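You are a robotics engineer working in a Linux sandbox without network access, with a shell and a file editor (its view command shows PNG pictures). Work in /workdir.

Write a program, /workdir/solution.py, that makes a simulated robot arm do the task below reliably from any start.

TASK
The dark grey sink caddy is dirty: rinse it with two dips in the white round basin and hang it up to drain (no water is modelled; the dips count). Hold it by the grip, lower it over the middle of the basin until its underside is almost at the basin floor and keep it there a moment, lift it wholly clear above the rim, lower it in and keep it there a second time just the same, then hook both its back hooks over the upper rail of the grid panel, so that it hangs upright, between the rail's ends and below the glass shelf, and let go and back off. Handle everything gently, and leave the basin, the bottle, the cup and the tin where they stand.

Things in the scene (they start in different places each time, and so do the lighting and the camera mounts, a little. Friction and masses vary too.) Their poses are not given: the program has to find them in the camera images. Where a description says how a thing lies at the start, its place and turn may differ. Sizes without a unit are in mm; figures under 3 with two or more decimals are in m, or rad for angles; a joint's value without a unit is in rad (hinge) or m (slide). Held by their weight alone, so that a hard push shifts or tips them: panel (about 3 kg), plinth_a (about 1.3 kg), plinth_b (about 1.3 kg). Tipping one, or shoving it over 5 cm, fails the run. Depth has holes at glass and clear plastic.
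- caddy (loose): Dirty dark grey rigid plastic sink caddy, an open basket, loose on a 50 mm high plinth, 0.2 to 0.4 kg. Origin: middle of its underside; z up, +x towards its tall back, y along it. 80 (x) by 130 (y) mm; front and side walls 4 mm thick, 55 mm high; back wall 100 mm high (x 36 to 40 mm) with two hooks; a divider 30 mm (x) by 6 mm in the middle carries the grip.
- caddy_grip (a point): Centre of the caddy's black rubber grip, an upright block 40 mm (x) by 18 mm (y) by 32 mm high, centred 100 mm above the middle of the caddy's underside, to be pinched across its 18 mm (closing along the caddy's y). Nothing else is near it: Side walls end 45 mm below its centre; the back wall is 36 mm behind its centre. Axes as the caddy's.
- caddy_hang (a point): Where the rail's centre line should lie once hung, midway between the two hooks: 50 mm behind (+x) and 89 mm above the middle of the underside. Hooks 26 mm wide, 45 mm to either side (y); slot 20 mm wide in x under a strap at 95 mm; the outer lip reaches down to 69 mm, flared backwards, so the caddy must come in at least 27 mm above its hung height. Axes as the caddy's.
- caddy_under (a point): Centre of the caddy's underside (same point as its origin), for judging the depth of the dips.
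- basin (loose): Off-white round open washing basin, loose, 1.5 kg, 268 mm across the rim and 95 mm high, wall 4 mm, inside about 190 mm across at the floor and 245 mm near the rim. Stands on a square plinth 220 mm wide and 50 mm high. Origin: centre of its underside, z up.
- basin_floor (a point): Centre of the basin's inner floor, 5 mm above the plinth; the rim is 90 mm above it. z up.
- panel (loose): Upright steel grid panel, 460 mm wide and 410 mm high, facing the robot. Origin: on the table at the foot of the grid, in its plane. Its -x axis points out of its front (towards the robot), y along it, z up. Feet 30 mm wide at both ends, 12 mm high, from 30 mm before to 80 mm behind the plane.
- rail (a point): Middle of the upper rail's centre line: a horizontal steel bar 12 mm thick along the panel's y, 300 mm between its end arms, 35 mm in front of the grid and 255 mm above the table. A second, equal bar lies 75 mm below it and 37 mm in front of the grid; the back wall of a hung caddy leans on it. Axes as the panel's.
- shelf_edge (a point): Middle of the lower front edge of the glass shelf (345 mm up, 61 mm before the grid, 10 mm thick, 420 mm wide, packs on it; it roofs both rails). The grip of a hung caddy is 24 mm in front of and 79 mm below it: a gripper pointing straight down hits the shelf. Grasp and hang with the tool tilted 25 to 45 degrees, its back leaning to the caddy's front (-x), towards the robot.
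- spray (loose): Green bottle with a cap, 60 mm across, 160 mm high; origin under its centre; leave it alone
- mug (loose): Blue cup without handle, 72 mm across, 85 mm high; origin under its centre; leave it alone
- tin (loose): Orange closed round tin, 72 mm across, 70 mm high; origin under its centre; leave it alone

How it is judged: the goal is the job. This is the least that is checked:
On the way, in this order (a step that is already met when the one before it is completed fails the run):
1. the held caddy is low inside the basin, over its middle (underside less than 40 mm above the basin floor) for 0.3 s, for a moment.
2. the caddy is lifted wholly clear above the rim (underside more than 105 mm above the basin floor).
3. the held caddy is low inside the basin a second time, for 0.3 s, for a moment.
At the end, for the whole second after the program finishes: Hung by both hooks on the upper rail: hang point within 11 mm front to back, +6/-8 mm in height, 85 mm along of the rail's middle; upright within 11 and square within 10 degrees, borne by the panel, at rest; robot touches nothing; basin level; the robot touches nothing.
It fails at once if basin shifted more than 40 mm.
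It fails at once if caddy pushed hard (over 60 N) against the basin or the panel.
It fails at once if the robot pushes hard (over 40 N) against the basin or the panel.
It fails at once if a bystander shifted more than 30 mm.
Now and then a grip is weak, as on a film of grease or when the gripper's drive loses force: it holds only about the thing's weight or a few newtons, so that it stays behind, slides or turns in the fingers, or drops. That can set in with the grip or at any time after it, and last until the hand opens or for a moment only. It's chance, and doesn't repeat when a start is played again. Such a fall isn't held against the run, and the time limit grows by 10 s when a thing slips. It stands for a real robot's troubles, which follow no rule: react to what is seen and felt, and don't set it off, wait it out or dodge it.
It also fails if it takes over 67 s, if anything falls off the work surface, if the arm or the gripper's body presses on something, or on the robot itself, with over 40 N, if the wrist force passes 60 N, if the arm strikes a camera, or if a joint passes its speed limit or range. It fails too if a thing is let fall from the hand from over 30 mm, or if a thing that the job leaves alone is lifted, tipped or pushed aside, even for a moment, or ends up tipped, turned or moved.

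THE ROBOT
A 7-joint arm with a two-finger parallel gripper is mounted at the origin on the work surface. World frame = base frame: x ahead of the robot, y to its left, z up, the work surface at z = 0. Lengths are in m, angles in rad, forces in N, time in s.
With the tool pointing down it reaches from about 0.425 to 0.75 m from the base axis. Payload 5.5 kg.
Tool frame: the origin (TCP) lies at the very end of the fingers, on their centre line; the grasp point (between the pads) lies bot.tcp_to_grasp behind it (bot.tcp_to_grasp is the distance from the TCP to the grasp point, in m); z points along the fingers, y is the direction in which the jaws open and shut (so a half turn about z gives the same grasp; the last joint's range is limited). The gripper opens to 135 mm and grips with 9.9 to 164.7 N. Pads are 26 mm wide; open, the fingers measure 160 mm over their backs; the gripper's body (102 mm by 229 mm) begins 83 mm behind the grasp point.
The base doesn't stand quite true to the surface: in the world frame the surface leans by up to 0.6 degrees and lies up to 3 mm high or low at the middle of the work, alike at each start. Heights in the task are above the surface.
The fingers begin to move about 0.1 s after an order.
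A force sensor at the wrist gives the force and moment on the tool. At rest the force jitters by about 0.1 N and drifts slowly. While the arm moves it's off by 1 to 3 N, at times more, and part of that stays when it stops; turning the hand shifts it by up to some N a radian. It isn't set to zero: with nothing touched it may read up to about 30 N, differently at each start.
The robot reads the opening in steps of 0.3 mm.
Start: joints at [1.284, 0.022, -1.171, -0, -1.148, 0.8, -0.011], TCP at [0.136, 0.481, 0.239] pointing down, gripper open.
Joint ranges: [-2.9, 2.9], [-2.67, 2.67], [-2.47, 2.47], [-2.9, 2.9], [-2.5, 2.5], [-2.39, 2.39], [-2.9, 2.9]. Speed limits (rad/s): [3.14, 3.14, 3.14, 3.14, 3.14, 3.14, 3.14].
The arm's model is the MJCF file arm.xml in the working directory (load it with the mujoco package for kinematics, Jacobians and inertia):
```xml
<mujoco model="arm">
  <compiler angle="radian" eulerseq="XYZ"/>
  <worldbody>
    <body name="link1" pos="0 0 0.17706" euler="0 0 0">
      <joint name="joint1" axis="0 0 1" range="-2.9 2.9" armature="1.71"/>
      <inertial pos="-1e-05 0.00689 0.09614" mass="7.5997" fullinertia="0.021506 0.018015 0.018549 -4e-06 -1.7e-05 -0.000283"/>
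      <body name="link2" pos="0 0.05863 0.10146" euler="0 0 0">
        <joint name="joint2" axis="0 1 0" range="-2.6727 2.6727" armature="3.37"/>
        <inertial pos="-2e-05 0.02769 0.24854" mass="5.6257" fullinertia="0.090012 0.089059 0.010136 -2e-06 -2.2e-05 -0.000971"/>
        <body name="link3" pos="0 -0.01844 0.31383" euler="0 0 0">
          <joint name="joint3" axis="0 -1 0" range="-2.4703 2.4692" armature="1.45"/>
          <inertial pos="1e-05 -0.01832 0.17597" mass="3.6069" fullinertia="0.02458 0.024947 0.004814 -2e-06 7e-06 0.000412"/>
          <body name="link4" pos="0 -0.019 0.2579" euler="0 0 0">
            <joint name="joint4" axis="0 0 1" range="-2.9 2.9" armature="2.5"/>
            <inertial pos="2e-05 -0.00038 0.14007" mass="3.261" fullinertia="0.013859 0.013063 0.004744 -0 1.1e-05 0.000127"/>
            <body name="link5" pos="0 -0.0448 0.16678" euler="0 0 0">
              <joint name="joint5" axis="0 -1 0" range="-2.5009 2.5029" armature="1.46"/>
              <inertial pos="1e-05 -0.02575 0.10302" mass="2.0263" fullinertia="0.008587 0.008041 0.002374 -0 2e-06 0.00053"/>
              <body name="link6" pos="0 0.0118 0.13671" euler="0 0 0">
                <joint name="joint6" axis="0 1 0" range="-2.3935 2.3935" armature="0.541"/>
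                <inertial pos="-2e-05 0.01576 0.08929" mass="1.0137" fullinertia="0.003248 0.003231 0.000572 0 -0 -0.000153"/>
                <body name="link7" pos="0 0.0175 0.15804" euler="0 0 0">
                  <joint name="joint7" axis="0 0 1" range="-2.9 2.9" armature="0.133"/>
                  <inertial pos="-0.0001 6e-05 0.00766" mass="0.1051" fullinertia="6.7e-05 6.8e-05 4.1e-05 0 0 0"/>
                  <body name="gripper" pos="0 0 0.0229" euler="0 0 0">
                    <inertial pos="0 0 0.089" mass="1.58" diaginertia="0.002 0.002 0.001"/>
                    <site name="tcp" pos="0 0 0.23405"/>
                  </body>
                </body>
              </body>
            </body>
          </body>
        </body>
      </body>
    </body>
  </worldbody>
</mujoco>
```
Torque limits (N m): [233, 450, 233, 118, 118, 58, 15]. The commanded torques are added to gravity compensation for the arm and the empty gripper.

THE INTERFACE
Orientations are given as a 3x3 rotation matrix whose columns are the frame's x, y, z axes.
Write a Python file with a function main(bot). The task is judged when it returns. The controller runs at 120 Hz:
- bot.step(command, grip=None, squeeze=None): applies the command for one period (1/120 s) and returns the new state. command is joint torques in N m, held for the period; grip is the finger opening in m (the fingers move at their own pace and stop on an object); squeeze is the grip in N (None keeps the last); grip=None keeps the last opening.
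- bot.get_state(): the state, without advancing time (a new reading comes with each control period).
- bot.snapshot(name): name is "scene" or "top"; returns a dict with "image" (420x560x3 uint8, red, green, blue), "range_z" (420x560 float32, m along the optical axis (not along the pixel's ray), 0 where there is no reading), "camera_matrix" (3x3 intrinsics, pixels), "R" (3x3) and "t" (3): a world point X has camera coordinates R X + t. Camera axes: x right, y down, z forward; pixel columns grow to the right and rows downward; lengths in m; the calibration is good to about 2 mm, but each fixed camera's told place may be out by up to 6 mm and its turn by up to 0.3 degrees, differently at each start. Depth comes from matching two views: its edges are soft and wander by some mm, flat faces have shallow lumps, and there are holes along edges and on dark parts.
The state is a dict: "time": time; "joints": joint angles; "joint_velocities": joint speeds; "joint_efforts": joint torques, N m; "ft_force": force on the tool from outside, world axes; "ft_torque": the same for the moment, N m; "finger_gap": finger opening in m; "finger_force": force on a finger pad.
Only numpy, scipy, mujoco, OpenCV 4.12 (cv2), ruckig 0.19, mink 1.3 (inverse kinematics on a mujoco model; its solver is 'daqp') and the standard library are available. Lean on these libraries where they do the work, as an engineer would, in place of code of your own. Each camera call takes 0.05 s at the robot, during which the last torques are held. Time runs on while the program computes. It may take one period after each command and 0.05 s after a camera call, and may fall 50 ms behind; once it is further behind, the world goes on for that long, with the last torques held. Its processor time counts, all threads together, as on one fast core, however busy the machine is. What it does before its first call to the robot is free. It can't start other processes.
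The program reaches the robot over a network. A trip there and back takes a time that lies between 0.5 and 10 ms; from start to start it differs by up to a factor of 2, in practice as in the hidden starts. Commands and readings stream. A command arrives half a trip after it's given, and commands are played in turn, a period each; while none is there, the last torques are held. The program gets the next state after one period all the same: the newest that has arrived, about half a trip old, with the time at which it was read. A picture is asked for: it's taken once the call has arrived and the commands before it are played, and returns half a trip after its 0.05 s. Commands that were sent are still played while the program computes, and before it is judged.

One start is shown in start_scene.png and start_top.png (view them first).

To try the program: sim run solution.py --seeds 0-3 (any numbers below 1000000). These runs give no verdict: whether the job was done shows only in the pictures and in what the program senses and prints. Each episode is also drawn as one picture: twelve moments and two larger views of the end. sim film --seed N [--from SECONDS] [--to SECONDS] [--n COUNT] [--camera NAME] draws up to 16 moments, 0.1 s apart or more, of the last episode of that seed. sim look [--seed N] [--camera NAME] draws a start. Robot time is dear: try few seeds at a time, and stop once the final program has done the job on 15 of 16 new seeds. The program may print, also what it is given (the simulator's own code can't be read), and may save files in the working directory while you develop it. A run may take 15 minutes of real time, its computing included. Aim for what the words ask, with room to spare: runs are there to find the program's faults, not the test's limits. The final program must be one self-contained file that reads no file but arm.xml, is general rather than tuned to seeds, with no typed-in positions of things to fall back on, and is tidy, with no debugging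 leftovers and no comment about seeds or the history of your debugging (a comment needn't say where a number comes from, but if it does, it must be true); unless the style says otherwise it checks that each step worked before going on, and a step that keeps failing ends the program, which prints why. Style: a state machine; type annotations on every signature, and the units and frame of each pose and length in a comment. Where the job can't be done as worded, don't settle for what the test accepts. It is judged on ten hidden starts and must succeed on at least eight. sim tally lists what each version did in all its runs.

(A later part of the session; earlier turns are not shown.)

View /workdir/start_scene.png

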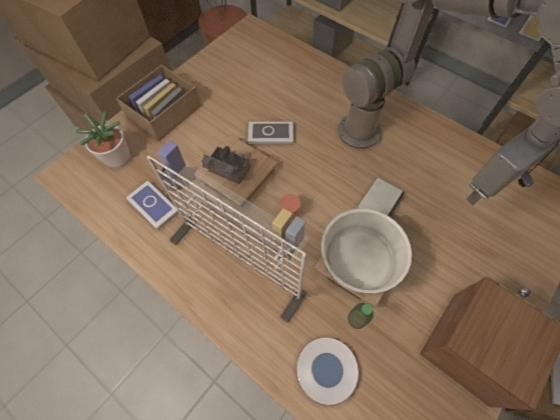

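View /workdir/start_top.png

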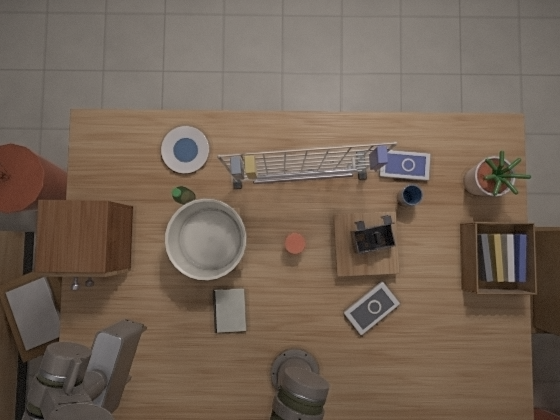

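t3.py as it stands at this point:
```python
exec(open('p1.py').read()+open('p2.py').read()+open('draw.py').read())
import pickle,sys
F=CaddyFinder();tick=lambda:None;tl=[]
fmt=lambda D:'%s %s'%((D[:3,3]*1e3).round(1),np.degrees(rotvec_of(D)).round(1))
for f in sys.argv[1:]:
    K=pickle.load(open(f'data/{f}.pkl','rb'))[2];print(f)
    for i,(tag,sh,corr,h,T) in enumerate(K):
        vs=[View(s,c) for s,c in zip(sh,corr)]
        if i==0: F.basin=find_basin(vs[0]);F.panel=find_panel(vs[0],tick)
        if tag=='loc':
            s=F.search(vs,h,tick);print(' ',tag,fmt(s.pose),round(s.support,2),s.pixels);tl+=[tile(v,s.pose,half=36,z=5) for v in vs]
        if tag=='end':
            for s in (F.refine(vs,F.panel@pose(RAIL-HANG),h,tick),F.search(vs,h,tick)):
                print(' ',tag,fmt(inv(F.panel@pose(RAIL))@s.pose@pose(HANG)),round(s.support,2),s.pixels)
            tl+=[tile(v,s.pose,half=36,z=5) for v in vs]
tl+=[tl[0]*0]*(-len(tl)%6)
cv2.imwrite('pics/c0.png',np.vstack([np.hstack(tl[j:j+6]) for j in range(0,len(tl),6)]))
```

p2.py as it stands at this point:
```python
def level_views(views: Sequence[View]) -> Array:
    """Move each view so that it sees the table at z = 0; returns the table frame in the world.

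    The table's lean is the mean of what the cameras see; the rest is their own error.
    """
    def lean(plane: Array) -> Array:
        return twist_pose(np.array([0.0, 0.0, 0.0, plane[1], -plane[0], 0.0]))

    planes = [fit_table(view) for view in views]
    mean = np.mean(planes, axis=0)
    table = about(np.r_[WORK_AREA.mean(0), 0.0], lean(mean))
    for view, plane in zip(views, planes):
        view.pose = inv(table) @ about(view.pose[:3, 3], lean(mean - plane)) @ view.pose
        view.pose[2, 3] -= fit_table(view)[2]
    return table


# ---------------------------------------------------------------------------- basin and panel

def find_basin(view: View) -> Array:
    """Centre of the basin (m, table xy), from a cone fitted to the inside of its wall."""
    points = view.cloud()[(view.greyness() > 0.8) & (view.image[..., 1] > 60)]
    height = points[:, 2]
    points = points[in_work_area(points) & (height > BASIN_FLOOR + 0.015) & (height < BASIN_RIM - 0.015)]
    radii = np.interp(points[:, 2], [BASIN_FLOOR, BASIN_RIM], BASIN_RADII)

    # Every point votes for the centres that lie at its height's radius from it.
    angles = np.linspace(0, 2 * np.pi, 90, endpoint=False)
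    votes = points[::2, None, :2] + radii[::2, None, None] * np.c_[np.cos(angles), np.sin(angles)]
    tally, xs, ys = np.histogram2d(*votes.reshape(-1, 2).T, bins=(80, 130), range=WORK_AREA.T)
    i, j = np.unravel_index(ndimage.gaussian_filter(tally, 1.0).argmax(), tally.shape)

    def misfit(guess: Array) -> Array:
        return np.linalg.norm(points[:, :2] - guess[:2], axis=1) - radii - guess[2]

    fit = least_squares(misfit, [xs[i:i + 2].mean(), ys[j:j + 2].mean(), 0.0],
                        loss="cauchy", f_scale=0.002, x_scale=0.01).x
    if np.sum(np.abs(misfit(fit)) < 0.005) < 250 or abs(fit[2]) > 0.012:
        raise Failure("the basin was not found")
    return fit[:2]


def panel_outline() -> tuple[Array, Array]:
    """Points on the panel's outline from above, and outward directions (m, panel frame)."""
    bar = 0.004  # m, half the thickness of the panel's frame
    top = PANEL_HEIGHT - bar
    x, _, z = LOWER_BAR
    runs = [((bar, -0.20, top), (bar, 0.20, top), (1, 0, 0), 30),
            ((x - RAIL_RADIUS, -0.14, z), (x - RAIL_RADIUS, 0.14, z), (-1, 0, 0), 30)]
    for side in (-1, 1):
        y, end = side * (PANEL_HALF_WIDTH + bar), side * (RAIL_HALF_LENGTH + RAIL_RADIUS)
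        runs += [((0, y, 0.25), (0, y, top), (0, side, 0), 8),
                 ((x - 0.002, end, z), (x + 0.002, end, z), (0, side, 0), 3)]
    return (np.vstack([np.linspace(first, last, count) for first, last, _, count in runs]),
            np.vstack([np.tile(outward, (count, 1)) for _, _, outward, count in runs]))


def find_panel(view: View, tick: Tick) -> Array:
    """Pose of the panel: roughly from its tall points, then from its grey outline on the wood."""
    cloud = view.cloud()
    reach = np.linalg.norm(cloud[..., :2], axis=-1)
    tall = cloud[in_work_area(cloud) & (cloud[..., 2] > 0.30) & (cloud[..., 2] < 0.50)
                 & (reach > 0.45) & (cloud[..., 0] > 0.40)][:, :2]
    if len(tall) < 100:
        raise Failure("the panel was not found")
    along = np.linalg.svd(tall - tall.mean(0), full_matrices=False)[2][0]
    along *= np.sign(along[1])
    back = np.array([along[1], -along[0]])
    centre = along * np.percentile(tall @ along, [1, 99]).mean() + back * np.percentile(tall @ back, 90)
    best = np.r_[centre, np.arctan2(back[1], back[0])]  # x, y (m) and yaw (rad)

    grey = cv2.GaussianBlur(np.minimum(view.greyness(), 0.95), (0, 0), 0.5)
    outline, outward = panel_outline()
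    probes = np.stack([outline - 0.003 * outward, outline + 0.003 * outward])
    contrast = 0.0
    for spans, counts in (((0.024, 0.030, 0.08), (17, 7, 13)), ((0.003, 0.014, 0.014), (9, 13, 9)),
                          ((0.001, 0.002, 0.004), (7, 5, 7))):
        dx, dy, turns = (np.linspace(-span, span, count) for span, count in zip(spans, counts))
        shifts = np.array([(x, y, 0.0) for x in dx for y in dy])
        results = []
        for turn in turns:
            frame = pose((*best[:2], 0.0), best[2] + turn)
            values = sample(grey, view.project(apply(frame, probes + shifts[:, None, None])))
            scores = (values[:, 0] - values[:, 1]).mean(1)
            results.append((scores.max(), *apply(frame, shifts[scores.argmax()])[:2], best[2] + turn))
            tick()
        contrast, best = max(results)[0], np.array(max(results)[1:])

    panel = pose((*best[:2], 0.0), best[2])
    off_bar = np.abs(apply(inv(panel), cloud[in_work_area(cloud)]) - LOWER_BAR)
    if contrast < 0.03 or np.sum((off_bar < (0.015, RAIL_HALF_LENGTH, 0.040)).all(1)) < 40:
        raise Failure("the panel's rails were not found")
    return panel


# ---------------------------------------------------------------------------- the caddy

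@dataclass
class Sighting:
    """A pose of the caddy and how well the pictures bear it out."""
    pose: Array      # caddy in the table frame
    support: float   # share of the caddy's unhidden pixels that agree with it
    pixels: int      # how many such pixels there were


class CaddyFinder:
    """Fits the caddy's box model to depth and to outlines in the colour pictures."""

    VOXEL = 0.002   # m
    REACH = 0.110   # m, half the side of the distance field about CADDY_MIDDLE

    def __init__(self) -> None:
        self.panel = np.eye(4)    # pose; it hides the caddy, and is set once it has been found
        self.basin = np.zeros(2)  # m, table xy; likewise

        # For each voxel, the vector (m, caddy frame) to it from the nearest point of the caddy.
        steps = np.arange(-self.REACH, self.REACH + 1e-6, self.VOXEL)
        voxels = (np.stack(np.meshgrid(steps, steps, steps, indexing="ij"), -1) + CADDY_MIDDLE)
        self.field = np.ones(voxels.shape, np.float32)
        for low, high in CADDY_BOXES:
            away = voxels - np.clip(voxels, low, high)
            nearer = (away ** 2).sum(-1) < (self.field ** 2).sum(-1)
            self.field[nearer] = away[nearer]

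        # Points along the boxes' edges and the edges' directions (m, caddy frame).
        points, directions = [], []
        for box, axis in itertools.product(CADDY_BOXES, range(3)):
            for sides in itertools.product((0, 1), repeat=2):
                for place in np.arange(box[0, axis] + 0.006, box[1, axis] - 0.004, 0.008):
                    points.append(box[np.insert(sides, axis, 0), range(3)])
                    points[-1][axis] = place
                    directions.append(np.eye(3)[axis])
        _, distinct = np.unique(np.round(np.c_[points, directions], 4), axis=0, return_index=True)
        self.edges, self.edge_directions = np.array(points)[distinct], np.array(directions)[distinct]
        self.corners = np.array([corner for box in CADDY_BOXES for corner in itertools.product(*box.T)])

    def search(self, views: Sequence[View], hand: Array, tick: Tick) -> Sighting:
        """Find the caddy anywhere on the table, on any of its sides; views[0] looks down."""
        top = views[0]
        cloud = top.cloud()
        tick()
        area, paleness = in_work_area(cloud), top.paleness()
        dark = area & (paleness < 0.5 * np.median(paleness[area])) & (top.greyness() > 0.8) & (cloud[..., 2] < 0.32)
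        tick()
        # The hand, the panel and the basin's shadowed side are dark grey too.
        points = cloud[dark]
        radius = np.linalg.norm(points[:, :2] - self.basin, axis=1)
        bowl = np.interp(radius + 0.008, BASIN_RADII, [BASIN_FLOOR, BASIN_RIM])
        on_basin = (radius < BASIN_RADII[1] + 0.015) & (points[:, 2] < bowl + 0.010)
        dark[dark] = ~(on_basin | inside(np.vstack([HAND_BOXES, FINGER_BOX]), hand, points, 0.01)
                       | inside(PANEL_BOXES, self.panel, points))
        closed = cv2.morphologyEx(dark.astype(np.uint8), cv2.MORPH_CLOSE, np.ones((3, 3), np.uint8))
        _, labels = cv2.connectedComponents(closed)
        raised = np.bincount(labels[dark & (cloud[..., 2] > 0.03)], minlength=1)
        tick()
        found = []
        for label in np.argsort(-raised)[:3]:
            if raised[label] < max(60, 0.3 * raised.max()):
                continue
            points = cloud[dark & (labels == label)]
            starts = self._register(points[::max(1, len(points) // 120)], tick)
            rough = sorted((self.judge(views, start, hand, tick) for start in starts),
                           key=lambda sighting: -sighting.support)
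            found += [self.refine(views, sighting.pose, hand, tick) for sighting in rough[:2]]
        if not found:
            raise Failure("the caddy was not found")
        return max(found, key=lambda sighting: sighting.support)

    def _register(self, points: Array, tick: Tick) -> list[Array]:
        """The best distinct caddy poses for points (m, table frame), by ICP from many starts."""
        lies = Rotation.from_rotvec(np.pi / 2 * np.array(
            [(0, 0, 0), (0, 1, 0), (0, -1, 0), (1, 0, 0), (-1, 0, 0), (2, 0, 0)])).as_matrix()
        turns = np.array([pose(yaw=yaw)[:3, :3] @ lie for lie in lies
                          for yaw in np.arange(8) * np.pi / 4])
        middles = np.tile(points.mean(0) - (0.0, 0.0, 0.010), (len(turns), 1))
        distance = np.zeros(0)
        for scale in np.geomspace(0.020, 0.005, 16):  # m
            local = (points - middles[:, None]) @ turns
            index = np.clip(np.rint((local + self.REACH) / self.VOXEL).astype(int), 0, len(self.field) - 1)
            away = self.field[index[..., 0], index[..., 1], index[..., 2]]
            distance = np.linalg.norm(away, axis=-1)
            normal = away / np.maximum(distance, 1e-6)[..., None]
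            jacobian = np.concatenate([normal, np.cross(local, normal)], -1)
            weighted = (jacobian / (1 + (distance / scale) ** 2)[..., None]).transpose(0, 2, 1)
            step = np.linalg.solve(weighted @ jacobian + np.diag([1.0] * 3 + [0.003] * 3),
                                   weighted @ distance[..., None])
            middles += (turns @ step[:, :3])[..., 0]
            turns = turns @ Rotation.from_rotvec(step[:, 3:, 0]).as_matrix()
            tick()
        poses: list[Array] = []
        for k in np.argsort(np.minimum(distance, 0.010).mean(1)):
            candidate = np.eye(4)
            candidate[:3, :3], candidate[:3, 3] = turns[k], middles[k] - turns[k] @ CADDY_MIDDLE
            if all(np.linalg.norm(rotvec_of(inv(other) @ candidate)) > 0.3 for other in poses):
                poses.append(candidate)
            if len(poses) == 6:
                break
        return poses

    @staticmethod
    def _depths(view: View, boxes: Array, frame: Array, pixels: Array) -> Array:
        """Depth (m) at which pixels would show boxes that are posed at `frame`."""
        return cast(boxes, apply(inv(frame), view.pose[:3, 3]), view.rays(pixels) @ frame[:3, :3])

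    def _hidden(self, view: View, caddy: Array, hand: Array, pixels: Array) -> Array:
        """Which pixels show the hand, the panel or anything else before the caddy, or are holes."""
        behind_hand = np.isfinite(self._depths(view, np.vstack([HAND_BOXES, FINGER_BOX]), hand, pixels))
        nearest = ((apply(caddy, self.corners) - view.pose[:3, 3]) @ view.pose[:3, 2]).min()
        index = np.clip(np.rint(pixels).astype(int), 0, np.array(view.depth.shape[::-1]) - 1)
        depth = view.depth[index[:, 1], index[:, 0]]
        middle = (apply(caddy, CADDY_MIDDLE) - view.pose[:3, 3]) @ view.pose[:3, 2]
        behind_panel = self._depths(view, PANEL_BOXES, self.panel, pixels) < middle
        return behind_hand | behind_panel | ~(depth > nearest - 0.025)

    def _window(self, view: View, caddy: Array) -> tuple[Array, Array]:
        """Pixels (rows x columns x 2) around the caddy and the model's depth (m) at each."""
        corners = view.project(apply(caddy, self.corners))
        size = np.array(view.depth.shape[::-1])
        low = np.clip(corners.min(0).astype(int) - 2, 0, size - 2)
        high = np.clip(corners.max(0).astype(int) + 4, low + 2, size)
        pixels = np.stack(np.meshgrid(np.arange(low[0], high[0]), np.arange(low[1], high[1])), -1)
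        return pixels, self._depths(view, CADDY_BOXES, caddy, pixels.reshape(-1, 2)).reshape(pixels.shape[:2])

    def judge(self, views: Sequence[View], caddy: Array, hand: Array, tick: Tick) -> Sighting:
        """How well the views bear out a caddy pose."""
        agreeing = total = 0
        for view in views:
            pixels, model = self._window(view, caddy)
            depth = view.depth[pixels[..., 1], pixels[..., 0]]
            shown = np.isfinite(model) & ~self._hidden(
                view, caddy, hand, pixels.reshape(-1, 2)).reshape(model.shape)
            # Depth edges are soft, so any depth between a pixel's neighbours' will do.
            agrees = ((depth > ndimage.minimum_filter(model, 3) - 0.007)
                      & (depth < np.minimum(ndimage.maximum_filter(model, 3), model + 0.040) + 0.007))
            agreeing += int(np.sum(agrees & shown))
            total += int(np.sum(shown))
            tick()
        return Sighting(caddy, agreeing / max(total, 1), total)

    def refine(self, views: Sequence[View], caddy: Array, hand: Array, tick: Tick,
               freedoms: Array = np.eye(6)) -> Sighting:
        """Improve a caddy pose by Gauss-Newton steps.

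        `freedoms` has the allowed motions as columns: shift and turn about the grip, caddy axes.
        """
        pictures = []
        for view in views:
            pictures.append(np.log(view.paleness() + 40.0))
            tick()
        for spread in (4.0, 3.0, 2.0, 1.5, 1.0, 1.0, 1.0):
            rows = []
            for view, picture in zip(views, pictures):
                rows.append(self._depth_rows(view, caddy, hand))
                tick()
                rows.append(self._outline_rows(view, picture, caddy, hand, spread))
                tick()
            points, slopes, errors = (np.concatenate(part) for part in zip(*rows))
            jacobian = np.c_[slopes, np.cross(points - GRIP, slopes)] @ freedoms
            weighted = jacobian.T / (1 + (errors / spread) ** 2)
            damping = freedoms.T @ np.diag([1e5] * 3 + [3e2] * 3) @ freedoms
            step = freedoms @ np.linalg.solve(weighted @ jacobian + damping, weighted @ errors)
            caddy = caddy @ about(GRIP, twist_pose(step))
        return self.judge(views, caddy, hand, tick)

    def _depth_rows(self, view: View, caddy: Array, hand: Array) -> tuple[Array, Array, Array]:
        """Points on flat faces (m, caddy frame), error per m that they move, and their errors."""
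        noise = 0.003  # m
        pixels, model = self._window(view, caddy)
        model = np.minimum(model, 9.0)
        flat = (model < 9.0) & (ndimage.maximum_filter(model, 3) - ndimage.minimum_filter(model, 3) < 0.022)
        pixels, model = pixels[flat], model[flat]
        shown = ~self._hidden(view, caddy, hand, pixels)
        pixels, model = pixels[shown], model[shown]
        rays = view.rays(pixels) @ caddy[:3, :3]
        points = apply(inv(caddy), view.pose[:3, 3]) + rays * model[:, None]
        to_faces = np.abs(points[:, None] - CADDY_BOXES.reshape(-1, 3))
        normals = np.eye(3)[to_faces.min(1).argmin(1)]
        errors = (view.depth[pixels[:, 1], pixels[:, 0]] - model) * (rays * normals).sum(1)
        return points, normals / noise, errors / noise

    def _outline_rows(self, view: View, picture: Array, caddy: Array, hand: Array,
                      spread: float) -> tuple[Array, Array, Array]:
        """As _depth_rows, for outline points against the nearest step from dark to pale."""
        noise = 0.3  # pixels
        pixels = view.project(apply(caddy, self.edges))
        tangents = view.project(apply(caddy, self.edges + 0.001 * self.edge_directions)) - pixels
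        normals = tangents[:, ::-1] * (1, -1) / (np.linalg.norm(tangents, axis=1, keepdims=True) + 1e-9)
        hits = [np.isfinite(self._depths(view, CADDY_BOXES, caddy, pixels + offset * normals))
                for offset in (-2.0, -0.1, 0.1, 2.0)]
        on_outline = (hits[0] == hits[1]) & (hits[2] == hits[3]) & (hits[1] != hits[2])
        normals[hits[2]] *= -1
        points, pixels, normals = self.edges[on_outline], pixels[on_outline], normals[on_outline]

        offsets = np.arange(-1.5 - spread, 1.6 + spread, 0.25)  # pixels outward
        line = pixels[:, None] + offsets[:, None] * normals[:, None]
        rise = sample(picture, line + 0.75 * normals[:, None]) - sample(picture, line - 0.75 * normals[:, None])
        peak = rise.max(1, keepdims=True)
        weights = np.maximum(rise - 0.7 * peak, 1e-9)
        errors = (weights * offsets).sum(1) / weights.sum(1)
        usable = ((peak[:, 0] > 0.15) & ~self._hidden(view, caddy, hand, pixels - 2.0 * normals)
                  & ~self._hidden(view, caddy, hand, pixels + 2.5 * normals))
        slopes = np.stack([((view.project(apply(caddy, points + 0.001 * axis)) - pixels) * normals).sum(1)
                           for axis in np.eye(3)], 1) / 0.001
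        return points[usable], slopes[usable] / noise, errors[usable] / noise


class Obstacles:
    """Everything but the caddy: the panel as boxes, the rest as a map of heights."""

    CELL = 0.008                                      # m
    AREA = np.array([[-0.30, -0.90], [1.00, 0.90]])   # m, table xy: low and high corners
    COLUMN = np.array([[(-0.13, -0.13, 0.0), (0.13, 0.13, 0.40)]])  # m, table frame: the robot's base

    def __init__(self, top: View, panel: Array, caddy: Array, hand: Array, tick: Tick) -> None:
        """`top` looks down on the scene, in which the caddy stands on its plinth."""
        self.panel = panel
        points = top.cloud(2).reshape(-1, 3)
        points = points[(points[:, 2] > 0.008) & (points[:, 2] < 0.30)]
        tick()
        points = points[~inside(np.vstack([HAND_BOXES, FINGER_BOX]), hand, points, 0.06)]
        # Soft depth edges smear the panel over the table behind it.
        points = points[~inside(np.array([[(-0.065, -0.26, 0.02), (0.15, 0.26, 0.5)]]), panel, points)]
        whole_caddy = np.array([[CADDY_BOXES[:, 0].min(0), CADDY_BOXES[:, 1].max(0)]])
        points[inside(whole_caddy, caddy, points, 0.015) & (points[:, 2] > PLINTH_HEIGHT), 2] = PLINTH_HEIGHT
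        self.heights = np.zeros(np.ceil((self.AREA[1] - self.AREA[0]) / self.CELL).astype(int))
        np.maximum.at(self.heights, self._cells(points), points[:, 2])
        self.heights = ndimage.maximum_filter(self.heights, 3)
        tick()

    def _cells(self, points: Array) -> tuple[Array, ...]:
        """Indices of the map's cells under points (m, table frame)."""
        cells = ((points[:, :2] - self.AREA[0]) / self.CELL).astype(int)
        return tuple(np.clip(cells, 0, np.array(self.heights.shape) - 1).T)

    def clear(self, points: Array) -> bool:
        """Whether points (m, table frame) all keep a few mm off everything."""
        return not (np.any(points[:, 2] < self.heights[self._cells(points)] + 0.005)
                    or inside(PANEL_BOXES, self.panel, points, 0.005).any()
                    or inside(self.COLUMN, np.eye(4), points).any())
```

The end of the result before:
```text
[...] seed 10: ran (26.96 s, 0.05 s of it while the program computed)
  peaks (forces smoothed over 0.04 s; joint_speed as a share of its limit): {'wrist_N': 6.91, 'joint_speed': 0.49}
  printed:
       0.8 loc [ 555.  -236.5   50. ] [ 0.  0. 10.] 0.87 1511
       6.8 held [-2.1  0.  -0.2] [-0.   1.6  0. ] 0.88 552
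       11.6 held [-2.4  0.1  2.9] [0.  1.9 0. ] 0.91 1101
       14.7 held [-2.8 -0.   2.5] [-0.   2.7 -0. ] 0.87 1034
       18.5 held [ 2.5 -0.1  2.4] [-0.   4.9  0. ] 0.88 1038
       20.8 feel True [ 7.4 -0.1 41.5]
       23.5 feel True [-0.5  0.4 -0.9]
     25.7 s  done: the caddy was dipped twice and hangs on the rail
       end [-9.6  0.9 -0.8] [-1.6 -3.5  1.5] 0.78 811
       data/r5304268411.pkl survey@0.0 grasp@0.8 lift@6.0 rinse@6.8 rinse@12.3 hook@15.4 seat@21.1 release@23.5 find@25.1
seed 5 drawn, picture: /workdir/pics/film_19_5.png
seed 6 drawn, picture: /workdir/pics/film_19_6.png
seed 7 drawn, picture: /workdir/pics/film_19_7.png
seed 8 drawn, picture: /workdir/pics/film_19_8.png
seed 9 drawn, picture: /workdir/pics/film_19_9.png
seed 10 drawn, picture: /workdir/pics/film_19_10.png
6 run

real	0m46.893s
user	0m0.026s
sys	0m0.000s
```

```bash
cd /workdir; cat > t4.py <<'E'
import sys
src=open('p1.py').read()+open('p2.py').read()
import pickle
exec(src);F0=CaddyFinder();tick=lambda:None
G=pose(GRIP,0,np.pi-np.radians(35));D=[]
for f in 'r4873472919 r4874994267 r5289628306 r5283786190 r5281932422 r5285875243 r5301680217 r5304268411'.split():
    L,M,K,I=pickle.load(open(f'data/{f}.pkl','rb'))
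    for i,(tag,sh,corr,h,T) in enumerate(K):
        if f=='r5289628306' and tag=='held' and i>5: continue
        D.append((tag,[View(s,c) for s,c in zip(sh,corr)],h,T,I))
def ev(name,*reps):
    s=src
    for a,b in reps:
        assert a in s,a;s=s.replace(a,b)
    g=sys.modules['__main__'].__dict__;exec(s,g)
    F=CaddyFinder.__new__(CaddyFinder);F.__dict__.update(F0.__dict__);R={'held':[],'end':[],'loc':[]}
    for tag,vs,h,T,I in D:
        F.panel=I['panel'];F.basin=I['basin']
        if tag=='held': e=h@inv(G);r=F.refine(vs,e@about(GRIP,pose((.002,0,-.004),0,.08)),h,tick,np.eye(6)[:,[0,1,2,4]]);c=GRIP
        elif tag=='end': e=F.panel@pose(RAIL-HANG);r=F.refine(vs,e,h,tick);c=HANG
        else: e=T;r=F.refine(vs,e,h,tick);c=GRIP
        d=inv(e@pose(c))@r.pose@pose(c);R[tag].append(np.r_[d[[0,2],3]*1e3,np.degrees(rotvec_of(d))[1:],r.support*100])
    print(name.ljust(14),' | '.join('%s '%k+' '.join('%.1f±%.1f'%x for x in zip(np.mean(v,0),np.std(v,0))) for k,v in R.items()))
LUM=("np.log(view.paleness() + 40.0)","np.log(view.image @ np.float32([.5,.5,0]) + 20.0)")
ev('base')
ev('lum',LUM)
ev('nolog',("np.log(view.paleness() + 40.0)","view.paleness()/200"))
ev('lum nolog',("np.log(view.paleness() + 40.0)","view.image[...,0]/120"))
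ev('depth6',("noise = 0.003","noise = 0.006"))
ev('edge1',("noise = 0.3 ","noise = 1.0 "))
F5=("ndimage.maximum_filter(model, 3) - ndimage.minimum_filter(model, 3) < 0.022","ndimage.maximum_filter(model, 5) - ndimage.minimum_filter(model, 5) < 0.040")
ev('flat5',F5)
ev('flat5 lum',F5,LUM)
ev('flat5 lumnl',F5,("np.log(view.paleness() + 40.0)","view.image[...,0]/120"))
E
python t4.py
```

```text
base           held -1.6±2.0 0.6±1.6 3.9±2.0 0.0±0.0 83.7±6.7 | end -5.1±4.3 0.7±1.7 -5.1±1.8 1.2±2.1 76.8±5.6 | loc 0.3±1.7 0.5±0.4 0.3±1.4 0.2±0.2 84.5±4.2
lum            held -1.4±2.0 0.3±1.5 3.5±2.0 0.0±0.0 85.2±5.6 | end -4.0±5.4 1.0±1.8 -5.3±1.7 0.7±2.2 72.7±6.1 | loc 0.4±1.6 0.5±0.4 0.3±1.3 0.2±0.4 84.0±4.9
nolog          held -1.0±1.8 0.7±1.7 4.1±2.3 -0.0±0.0 84.4±6.2 | end -7.2±3.4 -0.2±1.7 -4.3±1.9 -0.1±1.4 80.6±4.7 | loc 0.1±1.7 0.5±0.4 0.8±0.9 -0.2±0.6 85.9±4.4
lum nolog      held -1.0±2.0 0.5±1.5 3.7±2.1 -0.0±0.0 85.2±5.8 | end -6.9±3.7 0.1±1.7 -4.6±1.8 0.3±1.4 80.1±5.5 | loc 0.0±1.5 0.5±0.4 0.7±0.8 -0.1±0.6 85.7±4.2
depth6         held -1.7±1.8 0.0±1.9 3.4±3.1 -0.0±0.0 84.7±6.4 | end -5.4±4.9 2.4±3.4 -6.4±3.4 1.4±1.8 72.9±5.4 | loc -0.6±1.9 0.3±0.3 -0.6±1.6 0.2±0.4 84.3±3.7
edge1          held -0.6±2.3 1.1±1.8 5.1±2.4 0.0±0.0 82.7±6.6 | end -5.2±2.7 0.8±1.4 -5.3±1.6 0.6±2.0 79.1±6.1 | loc 1.0±1.4 0.6±0.3 1.6±0.5 0.9±1.0 84.6±4.6
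flat5          held -2.2±1.9 -0.4±1.2 1.4±1.6 -0.0±0.0 87.1±3.9 | end -4.3±4.8 0.3±1.6 -4.6±1.6 1.0±2.1 75.5±5.2 | loc -0.5±2.1 0.2±0.4 -0.8±1.7 0.2±0.6 83.6±4.2
flat5 lum      held -2.0±1.9 -0.4±1.2 1.2±1.5 -0.0±0.0 87.6±3.3 | end -2.7±4.1 1.0±2.3 -5.3±2.2 1.0±1.9 73.9±6.5 | loc -0.4±2.0 0.2±0.4 -0.7±1.6 0.1±0.6 83.3±5.2
flat5 lumnl    held -1.5±1.9 -0.3±1.3 1.5±1.7 -0.0±0.0 86.9±4.3 | end -4.0±3.5 0.3±1.9 -4.6±1.8 0.3±1.1 77.5±6.9 | loc -0.8±1.9 0.3±0.5 -0.5±1.4 -0.0±0.6 85.2±3.7
```

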